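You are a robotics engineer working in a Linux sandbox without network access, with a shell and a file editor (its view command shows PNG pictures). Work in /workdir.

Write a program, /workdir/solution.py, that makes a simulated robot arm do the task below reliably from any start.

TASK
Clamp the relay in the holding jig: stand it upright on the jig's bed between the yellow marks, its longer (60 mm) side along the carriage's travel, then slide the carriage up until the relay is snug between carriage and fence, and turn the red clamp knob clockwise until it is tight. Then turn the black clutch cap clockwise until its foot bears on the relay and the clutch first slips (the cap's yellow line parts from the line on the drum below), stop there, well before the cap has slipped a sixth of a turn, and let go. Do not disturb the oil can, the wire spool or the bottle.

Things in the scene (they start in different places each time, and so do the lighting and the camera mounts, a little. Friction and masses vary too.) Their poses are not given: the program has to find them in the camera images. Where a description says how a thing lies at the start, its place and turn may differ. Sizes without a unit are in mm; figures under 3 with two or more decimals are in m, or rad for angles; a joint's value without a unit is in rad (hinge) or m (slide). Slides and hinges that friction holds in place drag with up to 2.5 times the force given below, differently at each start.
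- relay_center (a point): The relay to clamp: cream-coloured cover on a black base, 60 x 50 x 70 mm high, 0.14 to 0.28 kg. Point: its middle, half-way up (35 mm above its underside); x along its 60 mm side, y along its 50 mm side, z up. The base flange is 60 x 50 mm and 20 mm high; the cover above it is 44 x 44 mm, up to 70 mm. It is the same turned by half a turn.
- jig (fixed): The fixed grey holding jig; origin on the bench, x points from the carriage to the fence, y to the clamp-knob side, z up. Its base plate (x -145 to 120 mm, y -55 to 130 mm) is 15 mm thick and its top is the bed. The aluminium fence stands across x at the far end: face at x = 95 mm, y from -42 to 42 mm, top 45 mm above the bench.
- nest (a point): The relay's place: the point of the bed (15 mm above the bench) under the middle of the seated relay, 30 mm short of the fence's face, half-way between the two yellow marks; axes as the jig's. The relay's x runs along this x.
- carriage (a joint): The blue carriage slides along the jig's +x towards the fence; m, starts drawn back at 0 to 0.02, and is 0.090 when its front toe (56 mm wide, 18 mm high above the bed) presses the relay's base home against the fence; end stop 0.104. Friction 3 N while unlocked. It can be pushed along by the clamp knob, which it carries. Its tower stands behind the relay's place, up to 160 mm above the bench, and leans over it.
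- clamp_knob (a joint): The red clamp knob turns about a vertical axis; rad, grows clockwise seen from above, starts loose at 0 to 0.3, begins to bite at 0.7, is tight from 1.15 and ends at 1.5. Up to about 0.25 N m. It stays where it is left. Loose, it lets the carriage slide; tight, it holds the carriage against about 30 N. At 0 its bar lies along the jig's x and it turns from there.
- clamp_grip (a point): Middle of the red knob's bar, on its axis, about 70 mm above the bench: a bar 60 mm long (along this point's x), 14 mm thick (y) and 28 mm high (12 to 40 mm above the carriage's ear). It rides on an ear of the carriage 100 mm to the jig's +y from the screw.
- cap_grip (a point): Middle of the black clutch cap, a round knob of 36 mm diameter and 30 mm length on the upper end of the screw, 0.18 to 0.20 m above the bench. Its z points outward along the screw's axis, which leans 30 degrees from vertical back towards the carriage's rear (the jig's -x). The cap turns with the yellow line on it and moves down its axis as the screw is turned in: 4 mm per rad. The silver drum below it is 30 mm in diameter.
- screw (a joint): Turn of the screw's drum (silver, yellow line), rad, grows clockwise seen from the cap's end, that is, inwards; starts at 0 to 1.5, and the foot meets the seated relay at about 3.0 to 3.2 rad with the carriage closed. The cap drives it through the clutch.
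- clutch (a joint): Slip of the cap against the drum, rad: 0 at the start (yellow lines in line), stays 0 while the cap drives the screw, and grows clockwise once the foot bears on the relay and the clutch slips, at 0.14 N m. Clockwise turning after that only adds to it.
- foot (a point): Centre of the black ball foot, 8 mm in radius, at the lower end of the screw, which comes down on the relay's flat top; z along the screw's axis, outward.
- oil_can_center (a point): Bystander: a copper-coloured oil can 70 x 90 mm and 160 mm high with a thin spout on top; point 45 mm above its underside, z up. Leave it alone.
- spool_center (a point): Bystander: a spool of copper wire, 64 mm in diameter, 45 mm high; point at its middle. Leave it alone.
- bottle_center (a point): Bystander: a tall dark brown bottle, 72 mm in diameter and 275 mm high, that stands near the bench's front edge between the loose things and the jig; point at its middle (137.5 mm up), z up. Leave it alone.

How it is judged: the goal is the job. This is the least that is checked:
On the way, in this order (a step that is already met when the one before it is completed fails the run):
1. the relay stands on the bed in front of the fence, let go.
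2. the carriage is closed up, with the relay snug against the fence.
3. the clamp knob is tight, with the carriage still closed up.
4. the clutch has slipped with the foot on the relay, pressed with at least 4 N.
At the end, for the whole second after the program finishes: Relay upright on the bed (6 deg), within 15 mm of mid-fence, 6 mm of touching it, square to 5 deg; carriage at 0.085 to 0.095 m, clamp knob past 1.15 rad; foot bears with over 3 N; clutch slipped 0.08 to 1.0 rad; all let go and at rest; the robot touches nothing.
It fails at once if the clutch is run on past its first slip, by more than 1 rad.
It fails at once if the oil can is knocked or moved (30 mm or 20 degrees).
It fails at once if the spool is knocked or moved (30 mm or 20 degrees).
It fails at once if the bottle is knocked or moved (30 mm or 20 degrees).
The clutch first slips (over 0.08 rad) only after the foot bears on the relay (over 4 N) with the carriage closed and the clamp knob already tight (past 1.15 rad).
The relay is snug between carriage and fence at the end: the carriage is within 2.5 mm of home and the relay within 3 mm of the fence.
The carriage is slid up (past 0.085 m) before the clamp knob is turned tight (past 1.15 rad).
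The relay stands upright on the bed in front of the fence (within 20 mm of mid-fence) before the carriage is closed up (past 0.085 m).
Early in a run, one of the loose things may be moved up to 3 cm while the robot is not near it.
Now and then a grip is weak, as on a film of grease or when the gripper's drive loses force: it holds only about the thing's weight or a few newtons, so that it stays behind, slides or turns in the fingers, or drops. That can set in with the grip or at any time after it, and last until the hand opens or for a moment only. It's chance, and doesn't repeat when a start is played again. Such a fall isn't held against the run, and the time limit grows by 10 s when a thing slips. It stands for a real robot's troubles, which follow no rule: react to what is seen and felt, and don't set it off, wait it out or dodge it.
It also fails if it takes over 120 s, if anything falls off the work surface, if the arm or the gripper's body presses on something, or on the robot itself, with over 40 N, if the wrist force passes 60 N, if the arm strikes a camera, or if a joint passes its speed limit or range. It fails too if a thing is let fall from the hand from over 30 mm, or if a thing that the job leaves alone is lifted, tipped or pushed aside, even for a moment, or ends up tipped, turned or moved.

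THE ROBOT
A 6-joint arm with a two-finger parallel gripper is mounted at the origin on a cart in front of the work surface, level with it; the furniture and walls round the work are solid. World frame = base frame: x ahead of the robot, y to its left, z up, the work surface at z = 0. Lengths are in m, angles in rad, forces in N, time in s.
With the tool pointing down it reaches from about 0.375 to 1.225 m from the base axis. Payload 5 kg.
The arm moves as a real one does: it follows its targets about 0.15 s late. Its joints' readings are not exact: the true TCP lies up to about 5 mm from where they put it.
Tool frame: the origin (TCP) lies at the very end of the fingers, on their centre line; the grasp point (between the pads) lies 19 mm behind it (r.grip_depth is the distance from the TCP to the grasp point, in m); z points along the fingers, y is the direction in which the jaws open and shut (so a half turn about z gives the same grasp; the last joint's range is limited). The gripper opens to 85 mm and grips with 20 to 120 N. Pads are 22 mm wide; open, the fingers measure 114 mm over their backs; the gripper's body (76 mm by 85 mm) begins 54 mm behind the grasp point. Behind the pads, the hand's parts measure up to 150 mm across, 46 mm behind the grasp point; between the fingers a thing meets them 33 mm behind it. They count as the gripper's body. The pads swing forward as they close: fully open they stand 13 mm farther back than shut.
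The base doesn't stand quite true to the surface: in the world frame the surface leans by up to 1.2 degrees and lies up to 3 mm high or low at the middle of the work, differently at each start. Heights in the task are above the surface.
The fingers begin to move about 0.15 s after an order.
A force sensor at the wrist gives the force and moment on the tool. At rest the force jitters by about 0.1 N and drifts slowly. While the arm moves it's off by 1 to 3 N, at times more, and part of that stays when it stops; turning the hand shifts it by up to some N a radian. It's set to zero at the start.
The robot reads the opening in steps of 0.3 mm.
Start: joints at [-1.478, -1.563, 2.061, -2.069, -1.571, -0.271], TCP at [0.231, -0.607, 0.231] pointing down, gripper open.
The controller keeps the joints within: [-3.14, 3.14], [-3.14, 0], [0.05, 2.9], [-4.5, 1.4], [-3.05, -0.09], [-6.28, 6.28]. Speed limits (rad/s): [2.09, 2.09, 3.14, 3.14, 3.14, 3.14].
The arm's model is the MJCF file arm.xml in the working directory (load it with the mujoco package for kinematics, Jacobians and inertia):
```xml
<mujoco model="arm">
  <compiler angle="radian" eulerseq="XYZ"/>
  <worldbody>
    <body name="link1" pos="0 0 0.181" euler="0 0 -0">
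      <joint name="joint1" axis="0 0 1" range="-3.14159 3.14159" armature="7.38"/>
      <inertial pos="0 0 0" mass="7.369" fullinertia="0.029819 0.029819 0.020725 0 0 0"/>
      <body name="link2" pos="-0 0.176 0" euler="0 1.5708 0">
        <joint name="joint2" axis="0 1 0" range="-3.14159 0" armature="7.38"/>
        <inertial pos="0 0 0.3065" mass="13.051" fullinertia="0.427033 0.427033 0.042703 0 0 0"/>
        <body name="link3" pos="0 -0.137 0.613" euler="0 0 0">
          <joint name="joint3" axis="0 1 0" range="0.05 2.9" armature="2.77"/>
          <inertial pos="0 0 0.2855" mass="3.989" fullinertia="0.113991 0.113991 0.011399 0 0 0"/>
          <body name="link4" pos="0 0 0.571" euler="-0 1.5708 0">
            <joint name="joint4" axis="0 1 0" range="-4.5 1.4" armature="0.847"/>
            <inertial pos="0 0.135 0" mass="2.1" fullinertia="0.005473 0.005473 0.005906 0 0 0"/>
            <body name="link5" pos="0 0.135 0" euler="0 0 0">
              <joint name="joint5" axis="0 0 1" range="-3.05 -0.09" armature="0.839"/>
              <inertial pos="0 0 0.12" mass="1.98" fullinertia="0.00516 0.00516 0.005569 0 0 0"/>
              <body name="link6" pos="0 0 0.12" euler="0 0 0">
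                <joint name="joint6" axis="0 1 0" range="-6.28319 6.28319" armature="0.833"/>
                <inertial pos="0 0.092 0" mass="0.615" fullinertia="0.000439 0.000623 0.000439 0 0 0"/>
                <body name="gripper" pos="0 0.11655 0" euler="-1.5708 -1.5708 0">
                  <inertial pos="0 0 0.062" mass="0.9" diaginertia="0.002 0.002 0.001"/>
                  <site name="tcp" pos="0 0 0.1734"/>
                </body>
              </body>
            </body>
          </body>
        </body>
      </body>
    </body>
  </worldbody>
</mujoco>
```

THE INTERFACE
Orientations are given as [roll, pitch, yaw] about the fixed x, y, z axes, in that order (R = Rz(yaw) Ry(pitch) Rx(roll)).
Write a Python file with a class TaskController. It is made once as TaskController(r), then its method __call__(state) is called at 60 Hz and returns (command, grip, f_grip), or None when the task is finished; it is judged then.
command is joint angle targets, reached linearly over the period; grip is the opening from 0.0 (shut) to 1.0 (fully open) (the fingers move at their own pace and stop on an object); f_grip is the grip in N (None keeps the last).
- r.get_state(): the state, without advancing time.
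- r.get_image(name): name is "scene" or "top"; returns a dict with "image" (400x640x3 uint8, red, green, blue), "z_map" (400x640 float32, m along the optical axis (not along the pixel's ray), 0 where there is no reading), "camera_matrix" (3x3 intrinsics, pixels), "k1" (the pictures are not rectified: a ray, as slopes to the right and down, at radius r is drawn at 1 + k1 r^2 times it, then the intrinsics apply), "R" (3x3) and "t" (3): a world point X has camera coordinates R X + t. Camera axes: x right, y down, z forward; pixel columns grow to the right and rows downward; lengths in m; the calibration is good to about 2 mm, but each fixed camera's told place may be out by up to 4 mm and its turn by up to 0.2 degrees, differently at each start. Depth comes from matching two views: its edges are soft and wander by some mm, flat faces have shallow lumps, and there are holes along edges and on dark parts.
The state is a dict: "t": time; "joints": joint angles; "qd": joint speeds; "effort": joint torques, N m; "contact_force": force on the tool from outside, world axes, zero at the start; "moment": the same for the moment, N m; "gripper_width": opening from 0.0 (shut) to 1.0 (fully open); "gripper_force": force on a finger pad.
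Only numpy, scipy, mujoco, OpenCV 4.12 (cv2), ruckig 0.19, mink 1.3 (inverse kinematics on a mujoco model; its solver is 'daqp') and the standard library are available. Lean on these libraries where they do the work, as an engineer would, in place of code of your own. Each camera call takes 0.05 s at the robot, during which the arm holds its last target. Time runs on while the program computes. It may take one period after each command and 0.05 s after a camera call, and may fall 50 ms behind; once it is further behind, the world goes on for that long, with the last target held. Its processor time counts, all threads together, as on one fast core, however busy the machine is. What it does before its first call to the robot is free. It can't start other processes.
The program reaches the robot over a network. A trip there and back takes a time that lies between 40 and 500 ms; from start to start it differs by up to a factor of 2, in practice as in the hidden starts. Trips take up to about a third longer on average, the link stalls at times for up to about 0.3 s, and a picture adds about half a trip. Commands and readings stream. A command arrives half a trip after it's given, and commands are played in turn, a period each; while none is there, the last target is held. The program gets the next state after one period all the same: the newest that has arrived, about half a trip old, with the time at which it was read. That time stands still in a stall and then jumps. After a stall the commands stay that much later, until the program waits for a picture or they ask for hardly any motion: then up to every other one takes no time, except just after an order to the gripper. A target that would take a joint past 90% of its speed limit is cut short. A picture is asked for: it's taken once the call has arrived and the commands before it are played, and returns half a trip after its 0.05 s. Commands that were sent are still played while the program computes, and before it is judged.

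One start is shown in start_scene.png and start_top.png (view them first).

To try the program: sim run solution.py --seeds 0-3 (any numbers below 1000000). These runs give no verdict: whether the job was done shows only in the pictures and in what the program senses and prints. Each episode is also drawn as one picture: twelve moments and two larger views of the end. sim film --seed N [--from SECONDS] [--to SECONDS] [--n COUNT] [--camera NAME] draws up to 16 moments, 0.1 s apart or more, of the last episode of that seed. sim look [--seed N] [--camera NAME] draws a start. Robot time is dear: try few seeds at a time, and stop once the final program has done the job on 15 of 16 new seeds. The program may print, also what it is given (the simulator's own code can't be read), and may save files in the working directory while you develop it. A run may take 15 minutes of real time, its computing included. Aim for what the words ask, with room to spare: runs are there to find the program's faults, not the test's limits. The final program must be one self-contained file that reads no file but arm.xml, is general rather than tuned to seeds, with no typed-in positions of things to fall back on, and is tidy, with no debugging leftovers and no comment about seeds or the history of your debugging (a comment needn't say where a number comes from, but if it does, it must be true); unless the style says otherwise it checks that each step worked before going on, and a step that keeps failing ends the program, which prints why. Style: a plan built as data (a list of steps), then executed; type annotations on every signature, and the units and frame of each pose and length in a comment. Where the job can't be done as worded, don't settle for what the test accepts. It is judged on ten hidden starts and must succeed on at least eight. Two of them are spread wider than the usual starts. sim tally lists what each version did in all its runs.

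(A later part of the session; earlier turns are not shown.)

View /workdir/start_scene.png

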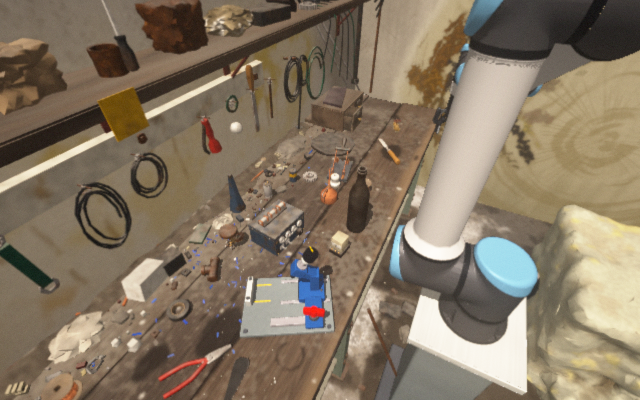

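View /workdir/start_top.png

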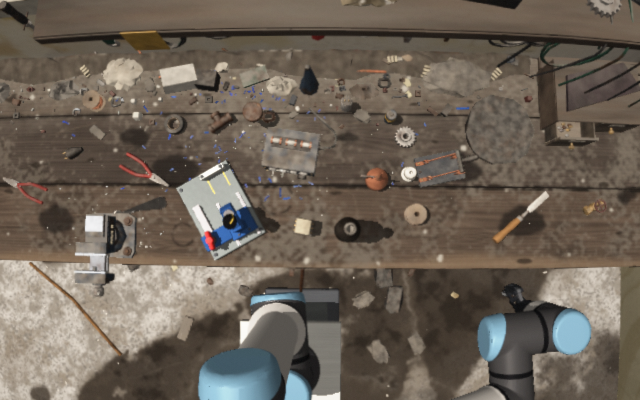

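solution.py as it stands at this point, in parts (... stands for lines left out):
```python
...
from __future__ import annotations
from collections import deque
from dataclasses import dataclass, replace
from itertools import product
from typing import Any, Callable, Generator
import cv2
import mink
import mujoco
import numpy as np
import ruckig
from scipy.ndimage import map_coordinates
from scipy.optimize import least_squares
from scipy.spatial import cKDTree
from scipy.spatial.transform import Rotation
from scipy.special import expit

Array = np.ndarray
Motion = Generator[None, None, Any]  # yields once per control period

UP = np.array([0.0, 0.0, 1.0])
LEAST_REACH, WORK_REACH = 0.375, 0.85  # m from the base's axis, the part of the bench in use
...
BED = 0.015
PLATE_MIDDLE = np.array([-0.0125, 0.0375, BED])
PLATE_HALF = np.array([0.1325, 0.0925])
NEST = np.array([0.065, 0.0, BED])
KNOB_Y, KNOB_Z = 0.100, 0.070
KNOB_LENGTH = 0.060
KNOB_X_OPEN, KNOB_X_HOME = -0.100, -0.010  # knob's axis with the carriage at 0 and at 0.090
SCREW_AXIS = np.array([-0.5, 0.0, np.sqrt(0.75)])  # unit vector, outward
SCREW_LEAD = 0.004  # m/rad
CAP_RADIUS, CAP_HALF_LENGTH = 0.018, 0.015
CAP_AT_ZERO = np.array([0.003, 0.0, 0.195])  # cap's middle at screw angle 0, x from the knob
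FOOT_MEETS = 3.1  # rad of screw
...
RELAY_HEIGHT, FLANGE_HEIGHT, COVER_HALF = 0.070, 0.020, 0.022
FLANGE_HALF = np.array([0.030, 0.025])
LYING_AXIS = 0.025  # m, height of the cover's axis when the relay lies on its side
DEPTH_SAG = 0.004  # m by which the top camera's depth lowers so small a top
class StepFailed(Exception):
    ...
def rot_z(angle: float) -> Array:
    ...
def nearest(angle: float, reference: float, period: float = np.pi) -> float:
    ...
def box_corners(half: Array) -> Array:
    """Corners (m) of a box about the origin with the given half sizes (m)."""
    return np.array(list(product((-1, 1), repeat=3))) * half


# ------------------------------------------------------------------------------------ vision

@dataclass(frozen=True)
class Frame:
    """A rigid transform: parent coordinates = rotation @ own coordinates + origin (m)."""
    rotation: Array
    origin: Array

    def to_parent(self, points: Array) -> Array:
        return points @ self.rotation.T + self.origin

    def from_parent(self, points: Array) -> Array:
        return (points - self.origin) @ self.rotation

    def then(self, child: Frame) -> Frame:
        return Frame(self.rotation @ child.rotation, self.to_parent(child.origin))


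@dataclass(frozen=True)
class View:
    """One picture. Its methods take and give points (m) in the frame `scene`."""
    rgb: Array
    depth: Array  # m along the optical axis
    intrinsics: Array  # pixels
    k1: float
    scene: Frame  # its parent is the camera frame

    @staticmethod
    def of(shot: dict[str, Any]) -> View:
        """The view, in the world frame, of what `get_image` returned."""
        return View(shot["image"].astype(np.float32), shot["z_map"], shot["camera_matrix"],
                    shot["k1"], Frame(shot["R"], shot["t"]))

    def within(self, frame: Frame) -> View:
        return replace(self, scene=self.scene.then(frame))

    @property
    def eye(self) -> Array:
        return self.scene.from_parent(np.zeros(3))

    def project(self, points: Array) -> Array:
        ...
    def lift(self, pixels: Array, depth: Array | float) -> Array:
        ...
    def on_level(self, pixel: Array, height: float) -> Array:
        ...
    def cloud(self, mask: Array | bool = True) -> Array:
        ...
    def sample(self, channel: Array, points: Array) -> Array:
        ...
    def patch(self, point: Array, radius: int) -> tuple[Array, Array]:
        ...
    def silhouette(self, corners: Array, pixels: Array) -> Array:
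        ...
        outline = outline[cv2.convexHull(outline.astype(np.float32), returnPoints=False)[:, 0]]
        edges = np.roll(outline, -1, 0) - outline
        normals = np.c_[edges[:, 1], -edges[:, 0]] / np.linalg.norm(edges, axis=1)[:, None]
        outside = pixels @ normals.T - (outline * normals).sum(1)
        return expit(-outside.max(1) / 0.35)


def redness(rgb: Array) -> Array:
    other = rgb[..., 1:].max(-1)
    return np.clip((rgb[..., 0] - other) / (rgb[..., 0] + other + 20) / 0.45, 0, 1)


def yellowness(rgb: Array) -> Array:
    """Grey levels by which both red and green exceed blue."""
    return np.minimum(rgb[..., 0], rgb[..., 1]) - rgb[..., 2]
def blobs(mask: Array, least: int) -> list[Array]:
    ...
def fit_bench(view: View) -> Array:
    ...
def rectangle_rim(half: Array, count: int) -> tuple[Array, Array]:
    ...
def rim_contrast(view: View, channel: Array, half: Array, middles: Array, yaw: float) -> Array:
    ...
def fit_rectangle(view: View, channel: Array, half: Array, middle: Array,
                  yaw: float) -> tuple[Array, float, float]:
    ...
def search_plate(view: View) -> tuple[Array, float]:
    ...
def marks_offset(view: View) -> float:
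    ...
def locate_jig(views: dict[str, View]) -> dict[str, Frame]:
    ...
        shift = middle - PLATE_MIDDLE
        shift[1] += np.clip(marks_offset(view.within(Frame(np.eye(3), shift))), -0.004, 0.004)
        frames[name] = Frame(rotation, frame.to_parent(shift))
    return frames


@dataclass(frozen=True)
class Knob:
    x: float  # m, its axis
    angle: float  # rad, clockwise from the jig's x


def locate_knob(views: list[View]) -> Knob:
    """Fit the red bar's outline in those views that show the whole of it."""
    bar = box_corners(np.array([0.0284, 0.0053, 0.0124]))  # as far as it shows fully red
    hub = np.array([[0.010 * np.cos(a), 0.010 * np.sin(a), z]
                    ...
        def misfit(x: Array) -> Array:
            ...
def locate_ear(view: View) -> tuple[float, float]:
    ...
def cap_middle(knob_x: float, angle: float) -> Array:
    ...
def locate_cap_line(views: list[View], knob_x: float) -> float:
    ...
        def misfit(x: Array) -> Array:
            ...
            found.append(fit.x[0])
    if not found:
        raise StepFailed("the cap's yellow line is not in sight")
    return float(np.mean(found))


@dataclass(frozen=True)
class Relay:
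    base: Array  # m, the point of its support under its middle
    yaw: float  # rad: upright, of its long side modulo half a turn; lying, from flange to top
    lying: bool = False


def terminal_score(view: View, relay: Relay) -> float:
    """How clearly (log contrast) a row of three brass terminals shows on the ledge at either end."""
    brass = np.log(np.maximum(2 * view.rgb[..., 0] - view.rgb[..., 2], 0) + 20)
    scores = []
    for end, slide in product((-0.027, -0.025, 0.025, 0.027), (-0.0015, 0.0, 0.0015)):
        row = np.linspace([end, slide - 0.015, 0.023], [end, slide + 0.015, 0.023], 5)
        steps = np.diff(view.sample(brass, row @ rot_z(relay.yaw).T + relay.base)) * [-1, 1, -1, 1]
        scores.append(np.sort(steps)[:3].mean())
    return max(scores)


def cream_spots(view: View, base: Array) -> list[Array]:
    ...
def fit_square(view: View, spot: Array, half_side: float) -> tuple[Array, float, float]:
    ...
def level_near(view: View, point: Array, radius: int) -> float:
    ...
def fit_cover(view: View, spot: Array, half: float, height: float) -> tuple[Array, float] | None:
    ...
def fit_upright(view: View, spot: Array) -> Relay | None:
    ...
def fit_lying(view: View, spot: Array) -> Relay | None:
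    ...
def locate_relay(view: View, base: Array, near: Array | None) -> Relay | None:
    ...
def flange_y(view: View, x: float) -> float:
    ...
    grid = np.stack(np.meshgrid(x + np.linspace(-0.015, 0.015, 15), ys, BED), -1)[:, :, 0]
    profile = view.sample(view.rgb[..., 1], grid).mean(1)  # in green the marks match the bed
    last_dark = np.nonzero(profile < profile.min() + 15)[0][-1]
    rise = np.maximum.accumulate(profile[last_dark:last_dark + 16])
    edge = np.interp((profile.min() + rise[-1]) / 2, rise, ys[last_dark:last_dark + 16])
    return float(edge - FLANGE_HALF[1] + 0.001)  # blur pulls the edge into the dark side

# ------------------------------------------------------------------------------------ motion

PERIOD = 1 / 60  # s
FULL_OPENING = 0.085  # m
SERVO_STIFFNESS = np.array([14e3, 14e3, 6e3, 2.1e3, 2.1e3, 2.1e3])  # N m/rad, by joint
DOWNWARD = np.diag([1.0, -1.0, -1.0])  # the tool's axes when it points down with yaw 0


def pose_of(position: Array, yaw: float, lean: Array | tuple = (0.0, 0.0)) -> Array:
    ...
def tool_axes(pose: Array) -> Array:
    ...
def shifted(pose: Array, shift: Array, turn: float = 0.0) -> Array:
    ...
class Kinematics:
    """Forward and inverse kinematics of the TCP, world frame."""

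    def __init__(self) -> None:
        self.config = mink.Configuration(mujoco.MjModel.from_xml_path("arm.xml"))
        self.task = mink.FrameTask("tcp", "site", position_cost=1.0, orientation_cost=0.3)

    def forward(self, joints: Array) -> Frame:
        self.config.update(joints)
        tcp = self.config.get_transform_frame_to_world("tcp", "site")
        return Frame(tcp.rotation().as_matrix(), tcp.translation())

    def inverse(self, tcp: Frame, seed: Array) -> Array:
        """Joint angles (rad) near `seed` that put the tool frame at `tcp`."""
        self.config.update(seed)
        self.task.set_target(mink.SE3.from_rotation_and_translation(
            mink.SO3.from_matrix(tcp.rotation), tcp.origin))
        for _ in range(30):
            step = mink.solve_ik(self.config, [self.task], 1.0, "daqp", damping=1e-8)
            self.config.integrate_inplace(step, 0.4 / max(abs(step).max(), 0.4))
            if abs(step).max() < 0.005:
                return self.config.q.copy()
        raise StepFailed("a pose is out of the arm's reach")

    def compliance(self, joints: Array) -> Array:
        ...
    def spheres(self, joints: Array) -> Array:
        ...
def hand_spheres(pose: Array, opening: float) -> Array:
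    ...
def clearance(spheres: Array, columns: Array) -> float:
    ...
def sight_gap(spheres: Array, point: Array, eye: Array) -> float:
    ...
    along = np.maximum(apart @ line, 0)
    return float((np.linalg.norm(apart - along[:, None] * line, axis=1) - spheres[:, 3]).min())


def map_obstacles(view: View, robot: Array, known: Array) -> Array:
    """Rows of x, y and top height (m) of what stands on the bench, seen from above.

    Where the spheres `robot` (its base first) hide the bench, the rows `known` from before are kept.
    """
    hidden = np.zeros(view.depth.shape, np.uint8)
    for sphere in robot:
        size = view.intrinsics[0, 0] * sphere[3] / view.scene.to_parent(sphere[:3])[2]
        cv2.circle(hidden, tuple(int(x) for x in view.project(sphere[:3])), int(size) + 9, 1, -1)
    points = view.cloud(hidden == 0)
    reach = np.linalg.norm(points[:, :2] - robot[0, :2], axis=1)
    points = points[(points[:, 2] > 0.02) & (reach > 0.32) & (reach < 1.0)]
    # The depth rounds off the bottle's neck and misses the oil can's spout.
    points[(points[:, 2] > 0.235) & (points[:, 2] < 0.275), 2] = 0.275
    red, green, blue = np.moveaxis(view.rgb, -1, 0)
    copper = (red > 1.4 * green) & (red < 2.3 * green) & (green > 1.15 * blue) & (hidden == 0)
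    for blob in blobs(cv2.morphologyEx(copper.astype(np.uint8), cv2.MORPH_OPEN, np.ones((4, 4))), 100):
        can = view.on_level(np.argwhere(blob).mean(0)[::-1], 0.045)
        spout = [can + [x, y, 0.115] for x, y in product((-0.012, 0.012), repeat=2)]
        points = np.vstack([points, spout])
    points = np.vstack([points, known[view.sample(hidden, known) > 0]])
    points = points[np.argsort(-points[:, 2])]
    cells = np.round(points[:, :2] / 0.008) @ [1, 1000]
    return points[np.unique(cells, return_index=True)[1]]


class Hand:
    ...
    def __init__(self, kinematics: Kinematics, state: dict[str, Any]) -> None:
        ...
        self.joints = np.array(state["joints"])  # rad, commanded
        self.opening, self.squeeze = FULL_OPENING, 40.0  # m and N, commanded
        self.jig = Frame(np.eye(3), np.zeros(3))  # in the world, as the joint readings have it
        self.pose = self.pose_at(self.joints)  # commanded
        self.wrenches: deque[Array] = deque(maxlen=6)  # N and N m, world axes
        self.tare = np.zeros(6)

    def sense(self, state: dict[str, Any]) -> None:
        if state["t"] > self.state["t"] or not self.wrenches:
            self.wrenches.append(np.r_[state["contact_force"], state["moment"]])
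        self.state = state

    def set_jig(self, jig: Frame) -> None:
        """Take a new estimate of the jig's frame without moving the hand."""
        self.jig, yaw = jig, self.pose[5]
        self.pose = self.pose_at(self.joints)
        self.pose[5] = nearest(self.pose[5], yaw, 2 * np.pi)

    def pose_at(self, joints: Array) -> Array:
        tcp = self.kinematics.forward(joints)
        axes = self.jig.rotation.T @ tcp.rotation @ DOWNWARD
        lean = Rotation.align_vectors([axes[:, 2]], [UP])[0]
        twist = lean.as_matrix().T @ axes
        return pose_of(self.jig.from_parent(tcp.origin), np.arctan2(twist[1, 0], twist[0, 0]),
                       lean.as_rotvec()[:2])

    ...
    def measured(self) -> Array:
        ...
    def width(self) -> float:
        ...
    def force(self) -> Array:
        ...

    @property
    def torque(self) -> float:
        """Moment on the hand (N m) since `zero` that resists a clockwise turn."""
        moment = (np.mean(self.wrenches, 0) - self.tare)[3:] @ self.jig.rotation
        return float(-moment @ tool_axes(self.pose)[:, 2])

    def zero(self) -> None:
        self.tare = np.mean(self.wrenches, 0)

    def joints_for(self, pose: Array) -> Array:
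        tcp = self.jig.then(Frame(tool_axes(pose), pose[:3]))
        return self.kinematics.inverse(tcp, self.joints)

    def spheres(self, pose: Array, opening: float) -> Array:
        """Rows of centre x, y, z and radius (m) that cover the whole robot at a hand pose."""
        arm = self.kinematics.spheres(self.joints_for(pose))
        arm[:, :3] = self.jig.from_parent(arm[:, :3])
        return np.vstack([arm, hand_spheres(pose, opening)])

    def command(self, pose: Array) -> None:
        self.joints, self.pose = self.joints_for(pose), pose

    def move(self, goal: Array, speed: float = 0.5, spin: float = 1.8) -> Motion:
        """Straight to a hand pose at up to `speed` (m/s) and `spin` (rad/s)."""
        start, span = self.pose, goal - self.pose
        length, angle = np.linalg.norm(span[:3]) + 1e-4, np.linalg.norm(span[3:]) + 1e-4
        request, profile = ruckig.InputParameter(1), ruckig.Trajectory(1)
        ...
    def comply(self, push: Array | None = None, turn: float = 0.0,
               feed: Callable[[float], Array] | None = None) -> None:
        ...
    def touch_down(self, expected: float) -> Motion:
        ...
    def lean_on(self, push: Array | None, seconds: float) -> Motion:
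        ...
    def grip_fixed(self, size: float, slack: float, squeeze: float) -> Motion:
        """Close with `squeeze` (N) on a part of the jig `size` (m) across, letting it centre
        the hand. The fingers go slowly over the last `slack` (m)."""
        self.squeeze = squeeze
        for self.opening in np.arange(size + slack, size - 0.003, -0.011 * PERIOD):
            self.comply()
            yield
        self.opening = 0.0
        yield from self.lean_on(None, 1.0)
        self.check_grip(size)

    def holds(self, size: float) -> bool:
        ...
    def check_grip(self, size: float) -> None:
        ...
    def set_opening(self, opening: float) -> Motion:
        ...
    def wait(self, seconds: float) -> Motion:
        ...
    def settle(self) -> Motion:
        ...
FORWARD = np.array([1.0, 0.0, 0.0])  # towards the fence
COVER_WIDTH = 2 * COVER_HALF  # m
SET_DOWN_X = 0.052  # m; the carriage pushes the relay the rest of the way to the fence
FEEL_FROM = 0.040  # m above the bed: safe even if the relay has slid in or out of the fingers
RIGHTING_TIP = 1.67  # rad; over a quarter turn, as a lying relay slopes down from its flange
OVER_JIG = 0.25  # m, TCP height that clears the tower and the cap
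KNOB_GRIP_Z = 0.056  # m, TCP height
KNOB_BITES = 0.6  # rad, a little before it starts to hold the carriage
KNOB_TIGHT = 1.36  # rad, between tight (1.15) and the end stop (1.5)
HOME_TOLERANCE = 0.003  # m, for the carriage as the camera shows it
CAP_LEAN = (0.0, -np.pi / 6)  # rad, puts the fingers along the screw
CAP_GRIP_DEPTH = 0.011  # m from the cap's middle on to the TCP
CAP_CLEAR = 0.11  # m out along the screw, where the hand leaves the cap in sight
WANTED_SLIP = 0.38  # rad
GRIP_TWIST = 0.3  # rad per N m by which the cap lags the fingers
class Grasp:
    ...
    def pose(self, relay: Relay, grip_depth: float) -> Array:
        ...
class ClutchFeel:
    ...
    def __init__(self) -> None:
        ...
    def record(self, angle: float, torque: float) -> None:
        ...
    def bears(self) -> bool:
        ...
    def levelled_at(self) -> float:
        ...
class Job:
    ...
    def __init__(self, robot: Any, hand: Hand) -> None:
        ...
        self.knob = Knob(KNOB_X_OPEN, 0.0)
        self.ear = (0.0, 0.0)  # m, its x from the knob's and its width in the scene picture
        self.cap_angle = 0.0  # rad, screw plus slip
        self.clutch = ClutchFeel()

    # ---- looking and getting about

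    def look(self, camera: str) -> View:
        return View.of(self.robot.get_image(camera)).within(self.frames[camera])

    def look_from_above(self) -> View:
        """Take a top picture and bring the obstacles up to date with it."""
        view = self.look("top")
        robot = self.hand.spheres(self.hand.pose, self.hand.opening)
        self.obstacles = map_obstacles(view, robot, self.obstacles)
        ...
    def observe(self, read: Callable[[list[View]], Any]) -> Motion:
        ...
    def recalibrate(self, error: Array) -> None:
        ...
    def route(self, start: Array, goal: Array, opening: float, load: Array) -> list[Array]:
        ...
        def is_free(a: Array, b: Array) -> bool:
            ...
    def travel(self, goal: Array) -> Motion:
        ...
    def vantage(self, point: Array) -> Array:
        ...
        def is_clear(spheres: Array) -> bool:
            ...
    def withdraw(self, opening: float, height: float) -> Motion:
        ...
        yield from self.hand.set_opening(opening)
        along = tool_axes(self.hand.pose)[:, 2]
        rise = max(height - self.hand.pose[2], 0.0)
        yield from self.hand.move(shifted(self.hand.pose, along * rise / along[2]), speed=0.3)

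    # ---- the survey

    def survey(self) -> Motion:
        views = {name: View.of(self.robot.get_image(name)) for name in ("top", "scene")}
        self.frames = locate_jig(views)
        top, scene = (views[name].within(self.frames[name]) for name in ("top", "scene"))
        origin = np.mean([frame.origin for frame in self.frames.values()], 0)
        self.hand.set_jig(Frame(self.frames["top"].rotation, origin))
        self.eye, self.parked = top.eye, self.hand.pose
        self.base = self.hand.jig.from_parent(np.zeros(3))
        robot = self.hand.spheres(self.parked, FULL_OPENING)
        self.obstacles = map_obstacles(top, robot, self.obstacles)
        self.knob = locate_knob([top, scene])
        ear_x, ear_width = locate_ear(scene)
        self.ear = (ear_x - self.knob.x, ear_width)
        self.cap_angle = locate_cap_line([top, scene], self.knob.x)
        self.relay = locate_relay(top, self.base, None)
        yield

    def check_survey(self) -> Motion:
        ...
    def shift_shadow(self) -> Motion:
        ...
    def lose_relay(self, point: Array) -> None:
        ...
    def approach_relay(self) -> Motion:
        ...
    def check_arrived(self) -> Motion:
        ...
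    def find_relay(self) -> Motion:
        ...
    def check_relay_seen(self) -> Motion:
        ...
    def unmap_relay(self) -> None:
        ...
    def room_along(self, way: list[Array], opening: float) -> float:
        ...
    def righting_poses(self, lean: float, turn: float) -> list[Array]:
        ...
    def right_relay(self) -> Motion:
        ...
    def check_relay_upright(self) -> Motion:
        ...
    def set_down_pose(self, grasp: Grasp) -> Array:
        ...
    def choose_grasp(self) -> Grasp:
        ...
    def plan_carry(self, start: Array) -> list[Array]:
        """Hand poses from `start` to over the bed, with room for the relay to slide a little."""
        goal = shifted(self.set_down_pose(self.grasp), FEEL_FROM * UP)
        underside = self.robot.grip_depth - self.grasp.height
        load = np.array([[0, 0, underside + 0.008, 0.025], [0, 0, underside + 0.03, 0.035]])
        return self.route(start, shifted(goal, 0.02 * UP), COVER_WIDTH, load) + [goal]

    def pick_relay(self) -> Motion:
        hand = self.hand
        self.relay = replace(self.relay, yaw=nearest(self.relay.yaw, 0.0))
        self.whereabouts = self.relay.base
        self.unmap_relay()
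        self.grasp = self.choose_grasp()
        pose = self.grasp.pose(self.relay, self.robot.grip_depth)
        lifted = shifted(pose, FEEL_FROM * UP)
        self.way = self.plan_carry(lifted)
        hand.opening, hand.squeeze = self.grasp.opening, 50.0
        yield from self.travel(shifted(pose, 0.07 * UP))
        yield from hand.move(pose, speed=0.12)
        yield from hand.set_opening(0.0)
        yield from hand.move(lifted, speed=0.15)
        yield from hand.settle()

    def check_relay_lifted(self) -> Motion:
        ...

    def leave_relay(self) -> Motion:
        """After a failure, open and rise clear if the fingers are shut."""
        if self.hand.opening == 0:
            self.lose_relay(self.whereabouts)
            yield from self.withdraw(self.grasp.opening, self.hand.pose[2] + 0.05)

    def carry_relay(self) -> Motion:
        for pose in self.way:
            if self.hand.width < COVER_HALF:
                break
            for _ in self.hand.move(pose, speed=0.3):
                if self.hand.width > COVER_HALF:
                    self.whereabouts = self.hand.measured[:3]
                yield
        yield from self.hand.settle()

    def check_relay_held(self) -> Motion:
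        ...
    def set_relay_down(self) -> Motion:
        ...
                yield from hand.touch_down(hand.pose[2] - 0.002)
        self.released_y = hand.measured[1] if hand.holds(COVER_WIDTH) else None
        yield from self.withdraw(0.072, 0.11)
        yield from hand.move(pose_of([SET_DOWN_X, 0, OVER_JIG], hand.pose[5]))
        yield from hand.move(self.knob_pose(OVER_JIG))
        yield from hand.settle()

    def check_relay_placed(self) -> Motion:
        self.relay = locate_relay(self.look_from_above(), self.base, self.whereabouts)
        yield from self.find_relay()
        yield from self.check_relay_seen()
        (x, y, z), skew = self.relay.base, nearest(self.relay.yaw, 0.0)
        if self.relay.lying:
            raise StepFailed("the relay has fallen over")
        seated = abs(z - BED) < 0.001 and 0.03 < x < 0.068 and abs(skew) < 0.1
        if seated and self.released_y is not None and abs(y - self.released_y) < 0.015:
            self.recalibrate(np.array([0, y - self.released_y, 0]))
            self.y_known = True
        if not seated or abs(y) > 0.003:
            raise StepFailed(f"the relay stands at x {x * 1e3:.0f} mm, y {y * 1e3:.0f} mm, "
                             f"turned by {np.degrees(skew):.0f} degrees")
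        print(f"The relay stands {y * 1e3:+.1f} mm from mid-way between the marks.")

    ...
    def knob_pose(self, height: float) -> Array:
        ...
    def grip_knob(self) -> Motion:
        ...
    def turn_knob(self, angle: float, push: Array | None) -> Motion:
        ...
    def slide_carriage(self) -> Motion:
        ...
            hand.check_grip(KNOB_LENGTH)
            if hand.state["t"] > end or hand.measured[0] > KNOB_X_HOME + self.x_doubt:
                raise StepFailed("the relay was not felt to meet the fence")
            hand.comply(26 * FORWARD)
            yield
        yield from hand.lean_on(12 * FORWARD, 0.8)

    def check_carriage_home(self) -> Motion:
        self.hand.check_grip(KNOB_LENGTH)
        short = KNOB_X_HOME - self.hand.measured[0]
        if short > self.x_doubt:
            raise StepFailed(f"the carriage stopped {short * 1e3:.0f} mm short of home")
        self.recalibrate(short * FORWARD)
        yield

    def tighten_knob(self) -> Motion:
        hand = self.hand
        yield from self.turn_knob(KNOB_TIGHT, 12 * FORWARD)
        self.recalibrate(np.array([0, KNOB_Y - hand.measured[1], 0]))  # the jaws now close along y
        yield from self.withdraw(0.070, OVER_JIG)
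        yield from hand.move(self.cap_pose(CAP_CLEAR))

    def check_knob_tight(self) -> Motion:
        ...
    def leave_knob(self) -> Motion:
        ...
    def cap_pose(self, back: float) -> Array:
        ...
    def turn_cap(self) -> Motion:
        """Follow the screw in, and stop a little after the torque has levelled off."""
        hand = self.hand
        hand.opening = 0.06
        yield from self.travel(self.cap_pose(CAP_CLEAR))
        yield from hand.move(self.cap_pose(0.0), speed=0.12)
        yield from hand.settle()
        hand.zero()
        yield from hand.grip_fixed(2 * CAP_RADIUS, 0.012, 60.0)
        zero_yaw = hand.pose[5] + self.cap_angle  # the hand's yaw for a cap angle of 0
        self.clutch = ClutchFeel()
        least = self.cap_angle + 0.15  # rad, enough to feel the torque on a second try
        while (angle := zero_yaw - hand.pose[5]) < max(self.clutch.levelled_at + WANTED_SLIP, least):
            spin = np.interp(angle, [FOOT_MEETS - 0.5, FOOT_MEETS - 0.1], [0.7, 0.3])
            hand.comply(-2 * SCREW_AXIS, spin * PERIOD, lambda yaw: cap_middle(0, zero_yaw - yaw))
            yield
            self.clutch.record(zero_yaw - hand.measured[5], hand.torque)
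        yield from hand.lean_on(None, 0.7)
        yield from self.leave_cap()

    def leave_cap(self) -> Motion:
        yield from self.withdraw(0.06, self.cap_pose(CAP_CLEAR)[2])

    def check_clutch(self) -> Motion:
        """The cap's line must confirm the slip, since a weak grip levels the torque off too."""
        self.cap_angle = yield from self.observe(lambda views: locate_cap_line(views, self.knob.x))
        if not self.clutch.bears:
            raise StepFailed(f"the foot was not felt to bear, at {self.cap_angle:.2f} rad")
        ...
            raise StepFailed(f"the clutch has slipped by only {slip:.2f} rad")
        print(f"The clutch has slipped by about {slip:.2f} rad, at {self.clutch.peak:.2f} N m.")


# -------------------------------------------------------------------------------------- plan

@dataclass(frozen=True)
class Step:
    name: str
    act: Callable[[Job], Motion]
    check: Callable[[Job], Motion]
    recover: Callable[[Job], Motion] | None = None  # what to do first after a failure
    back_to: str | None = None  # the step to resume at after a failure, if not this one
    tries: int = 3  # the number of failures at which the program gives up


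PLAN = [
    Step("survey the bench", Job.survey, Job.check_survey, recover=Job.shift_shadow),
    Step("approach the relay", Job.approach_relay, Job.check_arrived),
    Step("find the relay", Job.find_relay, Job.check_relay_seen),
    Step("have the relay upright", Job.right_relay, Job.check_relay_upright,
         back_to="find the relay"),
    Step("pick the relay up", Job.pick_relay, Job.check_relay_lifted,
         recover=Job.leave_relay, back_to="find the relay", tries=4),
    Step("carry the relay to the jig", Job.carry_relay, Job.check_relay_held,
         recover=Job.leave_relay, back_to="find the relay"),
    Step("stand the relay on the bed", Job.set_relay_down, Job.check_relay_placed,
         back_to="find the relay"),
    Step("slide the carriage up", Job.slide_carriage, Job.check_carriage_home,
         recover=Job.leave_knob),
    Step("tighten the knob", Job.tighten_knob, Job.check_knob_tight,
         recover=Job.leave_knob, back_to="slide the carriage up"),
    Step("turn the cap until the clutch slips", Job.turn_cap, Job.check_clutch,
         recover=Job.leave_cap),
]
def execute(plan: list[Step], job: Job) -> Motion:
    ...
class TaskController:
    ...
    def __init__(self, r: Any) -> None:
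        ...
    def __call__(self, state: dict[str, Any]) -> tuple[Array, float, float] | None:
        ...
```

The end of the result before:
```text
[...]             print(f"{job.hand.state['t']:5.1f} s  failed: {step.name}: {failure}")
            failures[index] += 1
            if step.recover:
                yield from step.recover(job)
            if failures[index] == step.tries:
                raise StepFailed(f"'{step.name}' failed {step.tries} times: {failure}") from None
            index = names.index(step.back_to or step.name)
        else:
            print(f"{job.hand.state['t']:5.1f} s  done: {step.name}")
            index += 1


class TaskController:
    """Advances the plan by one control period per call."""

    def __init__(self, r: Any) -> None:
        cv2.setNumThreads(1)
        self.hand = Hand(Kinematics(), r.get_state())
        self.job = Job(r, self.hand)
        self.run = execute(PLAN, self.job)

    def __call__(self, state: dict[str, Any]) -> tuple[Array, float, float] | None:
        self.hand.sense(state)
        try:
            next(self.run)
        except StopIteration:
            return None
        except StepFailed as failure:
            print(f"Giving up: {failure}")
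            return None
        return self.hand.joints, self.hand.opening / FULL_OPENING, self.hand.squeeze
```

```bash
cd /workdir && sed -n 298,312p p3.py && python - <<'E'
import re
def sub(f, pairs):
    s=open(f).read()
    for a,b in pairs:
        assert s.count(a)==1,(f,a,s.count(a))
        s=s.replace(a,b)
    open(f,'w').write(s)
sub('p1.py',[
("from scipy.spatial import cKDTree\n",""),
('"""How clearly (log contrast) a row of three brass terminals shows on the ledge at either end."""','"""How clearly (log contrast) three brass terminals show on the ledge at either end."""'),
("    def to_parent(self, points: Array) -> Array:\n","    def to_parent(self, points: Array) -> Array:\n        \"\"\"Points (m) of this frame in the parent's coordinates.\"\"\"\n"),
("    def from_parent(self, points: Array) -> Array:\n","    def from_parent(self, points: Array) -> Array:\n        \"\"\"Points (m) of the parent frame in this one's coordinates.\"\"\"\n"),
("    def then(self, child: Frame) -> Frame:\n","    def then(self, child: Frame) -> Frame:\n        \"\"\"A frame given in this one, expressed in this one's parent.\"\"\"\n"),
("    def within(self, frame: Frame) -> View:\n","    def within(self, frame: Frame) -> View:\n        \"\"\"The same picture, working in `frame`, which is given in the present `scene`.\"\"\"\n"),
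("    def eye(self) -> Array:\n","    def eye(self) -> Array:\n        \"\"\"The camera's position (m).\"\"\"\n"),
("def redness(rgb: Array) -> Array:\n","def redness(rgb: Array) -> Array:\n    \"\"\"How red (0 to 1) each colour is, whatever its brightness.\"\"\"\n"),
("class Knob:\n","class Knob:\n    \"\"\"Where the clamp knob is and how far it is turned.\"\"\"\n"),
("class Relay:\n","class Relay:\n    \"\"\"How the relay stands or lies.\"\"\"\n"),
])
sub('p2.py',[
("# ------------------------------------------------------------------------------------ motion","\n# ------------------------------------------------------------------------------------ motion"),
('''tcp: Frame, seed: Array) -> Array:
        """Joint angles (rad) near `seed` that put the tool frame at `tcp`."""
        self.config.update(seed)''','''tcp: Frame, guess: Array) -> Array:
        """Joint angles (rad) near `guess` (rad) that put the tool frame at `tcp`."""
        self.config.update(guess)'''),
("    def forward(self, joints: Array) -> Frame:\n","    def forward(self, joints: Array) -> Frame:\n        \"\"\"The tool frame at joint angles (rad).\"\"\"\n"),
("    Where the spheres `robot` (its base first) hide the bench, the rows `known` from before are kept.","    Where the spheres `robot` (its base first) hide the bench, the earlier rows `known` are kept."),
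("    for blob in blobs(cv2.morphologyEx(copper.astype(np.uint8), cv2.MORPH_OPEN, np.ones((4, 4))), 100):\n","    copper = cv2.morphologyEx(copper.astype(np.uint8), cv2.MORPH_OPEN, np.ones((4, 4)))\n    for blob in blobs(copper, 100):\n"),
("    def sense(self, state: dict[str, Any]) -> None:\n","    def sense(self, state: dict[str, Any]) -> None:\n        \"\"\"Take in the newest readings.\"\"\"\n"),
("    def pose_at(self, joints: Array) -> Array:\n","    def pose_at(self, joints: Array) -> Array:\n        \"\"\"The hand pose at joint angles (rad).\"\"\"\n"),
("    def zero(self) -> None:\n","    def zero(self) -> None:\n        \"\"\"Count the present force and moment as none.\"\"\"\n"),
("    def joints_for(self, pose: Array) -> Array:\n","    def joints_for(self, pose: Array) -> Array:\n        \"\"\"Joint angles (rad) for a hand pose.\"\"\"\n"),
("    def command(self, pose: Array) -> None:\n","    def command(self, pose: Array) -> None:\n        \"\"\"Make a hand pose this period's target.\"\"\"\n"),
("""        for self.opening in np.arange(size + slack, size - 0.003, -0.011 * PERIOD):
""","""        for opening in np.arange(size + slack, size - 0.003, -0.011 * PERIOD):
            self.opening = opening
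"""),
])
sub('p3.py',[
("        while (angle := zero_yaw - hand.pose[5]) < max(self.clutch.levelled_at + WANTED_SLIP, least):\n",
 "        while zero_yaw - hand.pose[5] < max(self.clutch.levelled_at + WANTED_SLIP, least):\n            angle = zero_yaw - hand.pose[5]\n"),
("    def look(self, camera: str) -> View:\n","    def look(self, camera: str) -> View:\n        \"\"\"Take a picture, working in the jig frame as that camera has it.\"\"\"\n"),
("    def survey(self) -> Motion:\n","    def survey(self) -> Motion:\n        \"\"\"Find the jig, the state of its parts, the obstacles and the relay.\"\"\"\n"),
("    def pick_relay(self) -> Motion:\n","    def pick_relay(self) -> Motion:\n        \"\"\"Take the relay by its cover and lift it a little.\"\"\"\n"),
("    def carry_relay(self) -> Motion:\n","    def carry_relay(self) -> Motion:\n        \"\"\"Follow the planned way, noting where the relay was last held.\"\"\"\n"),
("    def check_relay_placed(self) -> Motion:\n","    def check_relay_placed(self) -> Motion:\n        \"\"\"See it from above; where it stands also shows the hand's error in y.\"\"\"\n"),
("    def check_carriage_home(self) -> Motion:\n","    def check_carriage_home(self) -> Motion:\n        \"\"\"The stop must be where home is expected; it then shows the hand's error in x.\"\"\"\n"),
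("    def tighten_knob(self) -> Motion:\n","    def tighten_knob(self) -> Motion:\n        \"\"\"Turn the knob while keeping the carriage pressed home, and let go.\"\"\"\n"),
("    def leave_cap(self) -> Motion:\n","    def leave_cap(self) -> Motion:\n        \"\"\"Let go of the cap and back off along the screw.\"\"\"\n"),
("class Step:\n","class Step:\n    \"\"\"One entry of the plan: an action and the check that it worked.\"\"\"\n"),
])
E
cat p1.py p2.py p3.py | grep -v '#DEV' > solution.py; awk 'length>100{print FILENAME": "FNR}' solution.py; grep -n -i 'seed\|DBG\|\.tag' solution.py; python -m pyflakes solution.py 2>&1 | head; python - <<'E'
import ast,re
s=open('/workdir/solution.py').read(); t=ast.parse(s)
for n in ast.walk(t):
    if isinstance(n,ast.FunctionDef):
        if n.returns is None or any(a.annotation is None and a.arg!='self' for a in n.args.args): print('unannot',n.name)
names=set()
for n in ast.walk(t):
    if isinstance(n,(ast.FunctionDef,ast.ClassDef)): names.add(n.name)
    if isinstance(n,ast.Name) and isinstance(n.ctx,ast.Store): names.add(n.id)
    if isinstance(n,ast.Attribute) and isinstance(n.ctx,ast.Store): names.add(n.attr)
    if isinstance(n,ast.alias): names.add((n.asname or n.name).split('.')[0])
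print([n for n in names if len(re.findall(r'\b'+n+r'\b',s))<2])
print(len(s.splitlines()))
E
grep -n -B3 -A2 -- '----- \(motion\|task\|plan\|vision\)' solution.py
```

```text
        yield from self.check_relay_seen()
        if self.relay.lying:
            raise StepFailed("the relay still lies on its side")

    def set_down_pose(self, grasp: Grasp) -> Array:
        """The hand pose with the relay on the bed, leaning, if at all, away from the tower."""
        yaw = 0.0 if grasp.lean >= 0 else np.copysign(np.pi, self.relay.yaw)
        return grasp.pose(Relay(np.array([SET_DOWN_X, 0, BED]), yaw), self.robot.grip_depth)

    def choose_grasp(self) -> Grasp:
        """The plainest grasp that leaves room at the relay and at the jig, else the roomiest."""
        tall = self.obstacles[self.obstacles[:, 2] > 0.23]
        rooms = {}
        for lean, height, opening in product((0.0, 0.2, -0.2, 0.35, -0.35), (0.055, 0.061),
                                             (FULL_OPENING, 0.072)):
['__call__', 'max_jerk', 'max_acceleration', 'target_position', 'TaskController', 'max_velocity', 'annotations']
1403
69-    return np.array(list(product((-1, 1), repeat=3))) * half
70-
71-
72:# ------------------------------------------------------------------------------------ vision
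73-
74-@dataclass(frozen=True)
--
488-    return float(edge - FLANGE_HALF[1] + 0.001)  # blur pulls the edge into the dark side
489-
490-
491:# ------------------------------------------------------------------------------------ motion
492-
493-PERIOD = 1 / 60  # s
--
787-            yield
788-
789-
790:# -------------------------------------------------------------------------------------- task
791-
792-FORWARD = np.array([1.0, 0.0, 0.0])  # towards the fence
--
1327-        print(f"The clutch has slipped by about {slip:.2f} rad, at {self.clutch.peak:.2f} N m.")
1328-
1329-
1330:# -------------------------------------------------------------------------------------- plan
1331-
1332-@dataclass(frozen=True)
```

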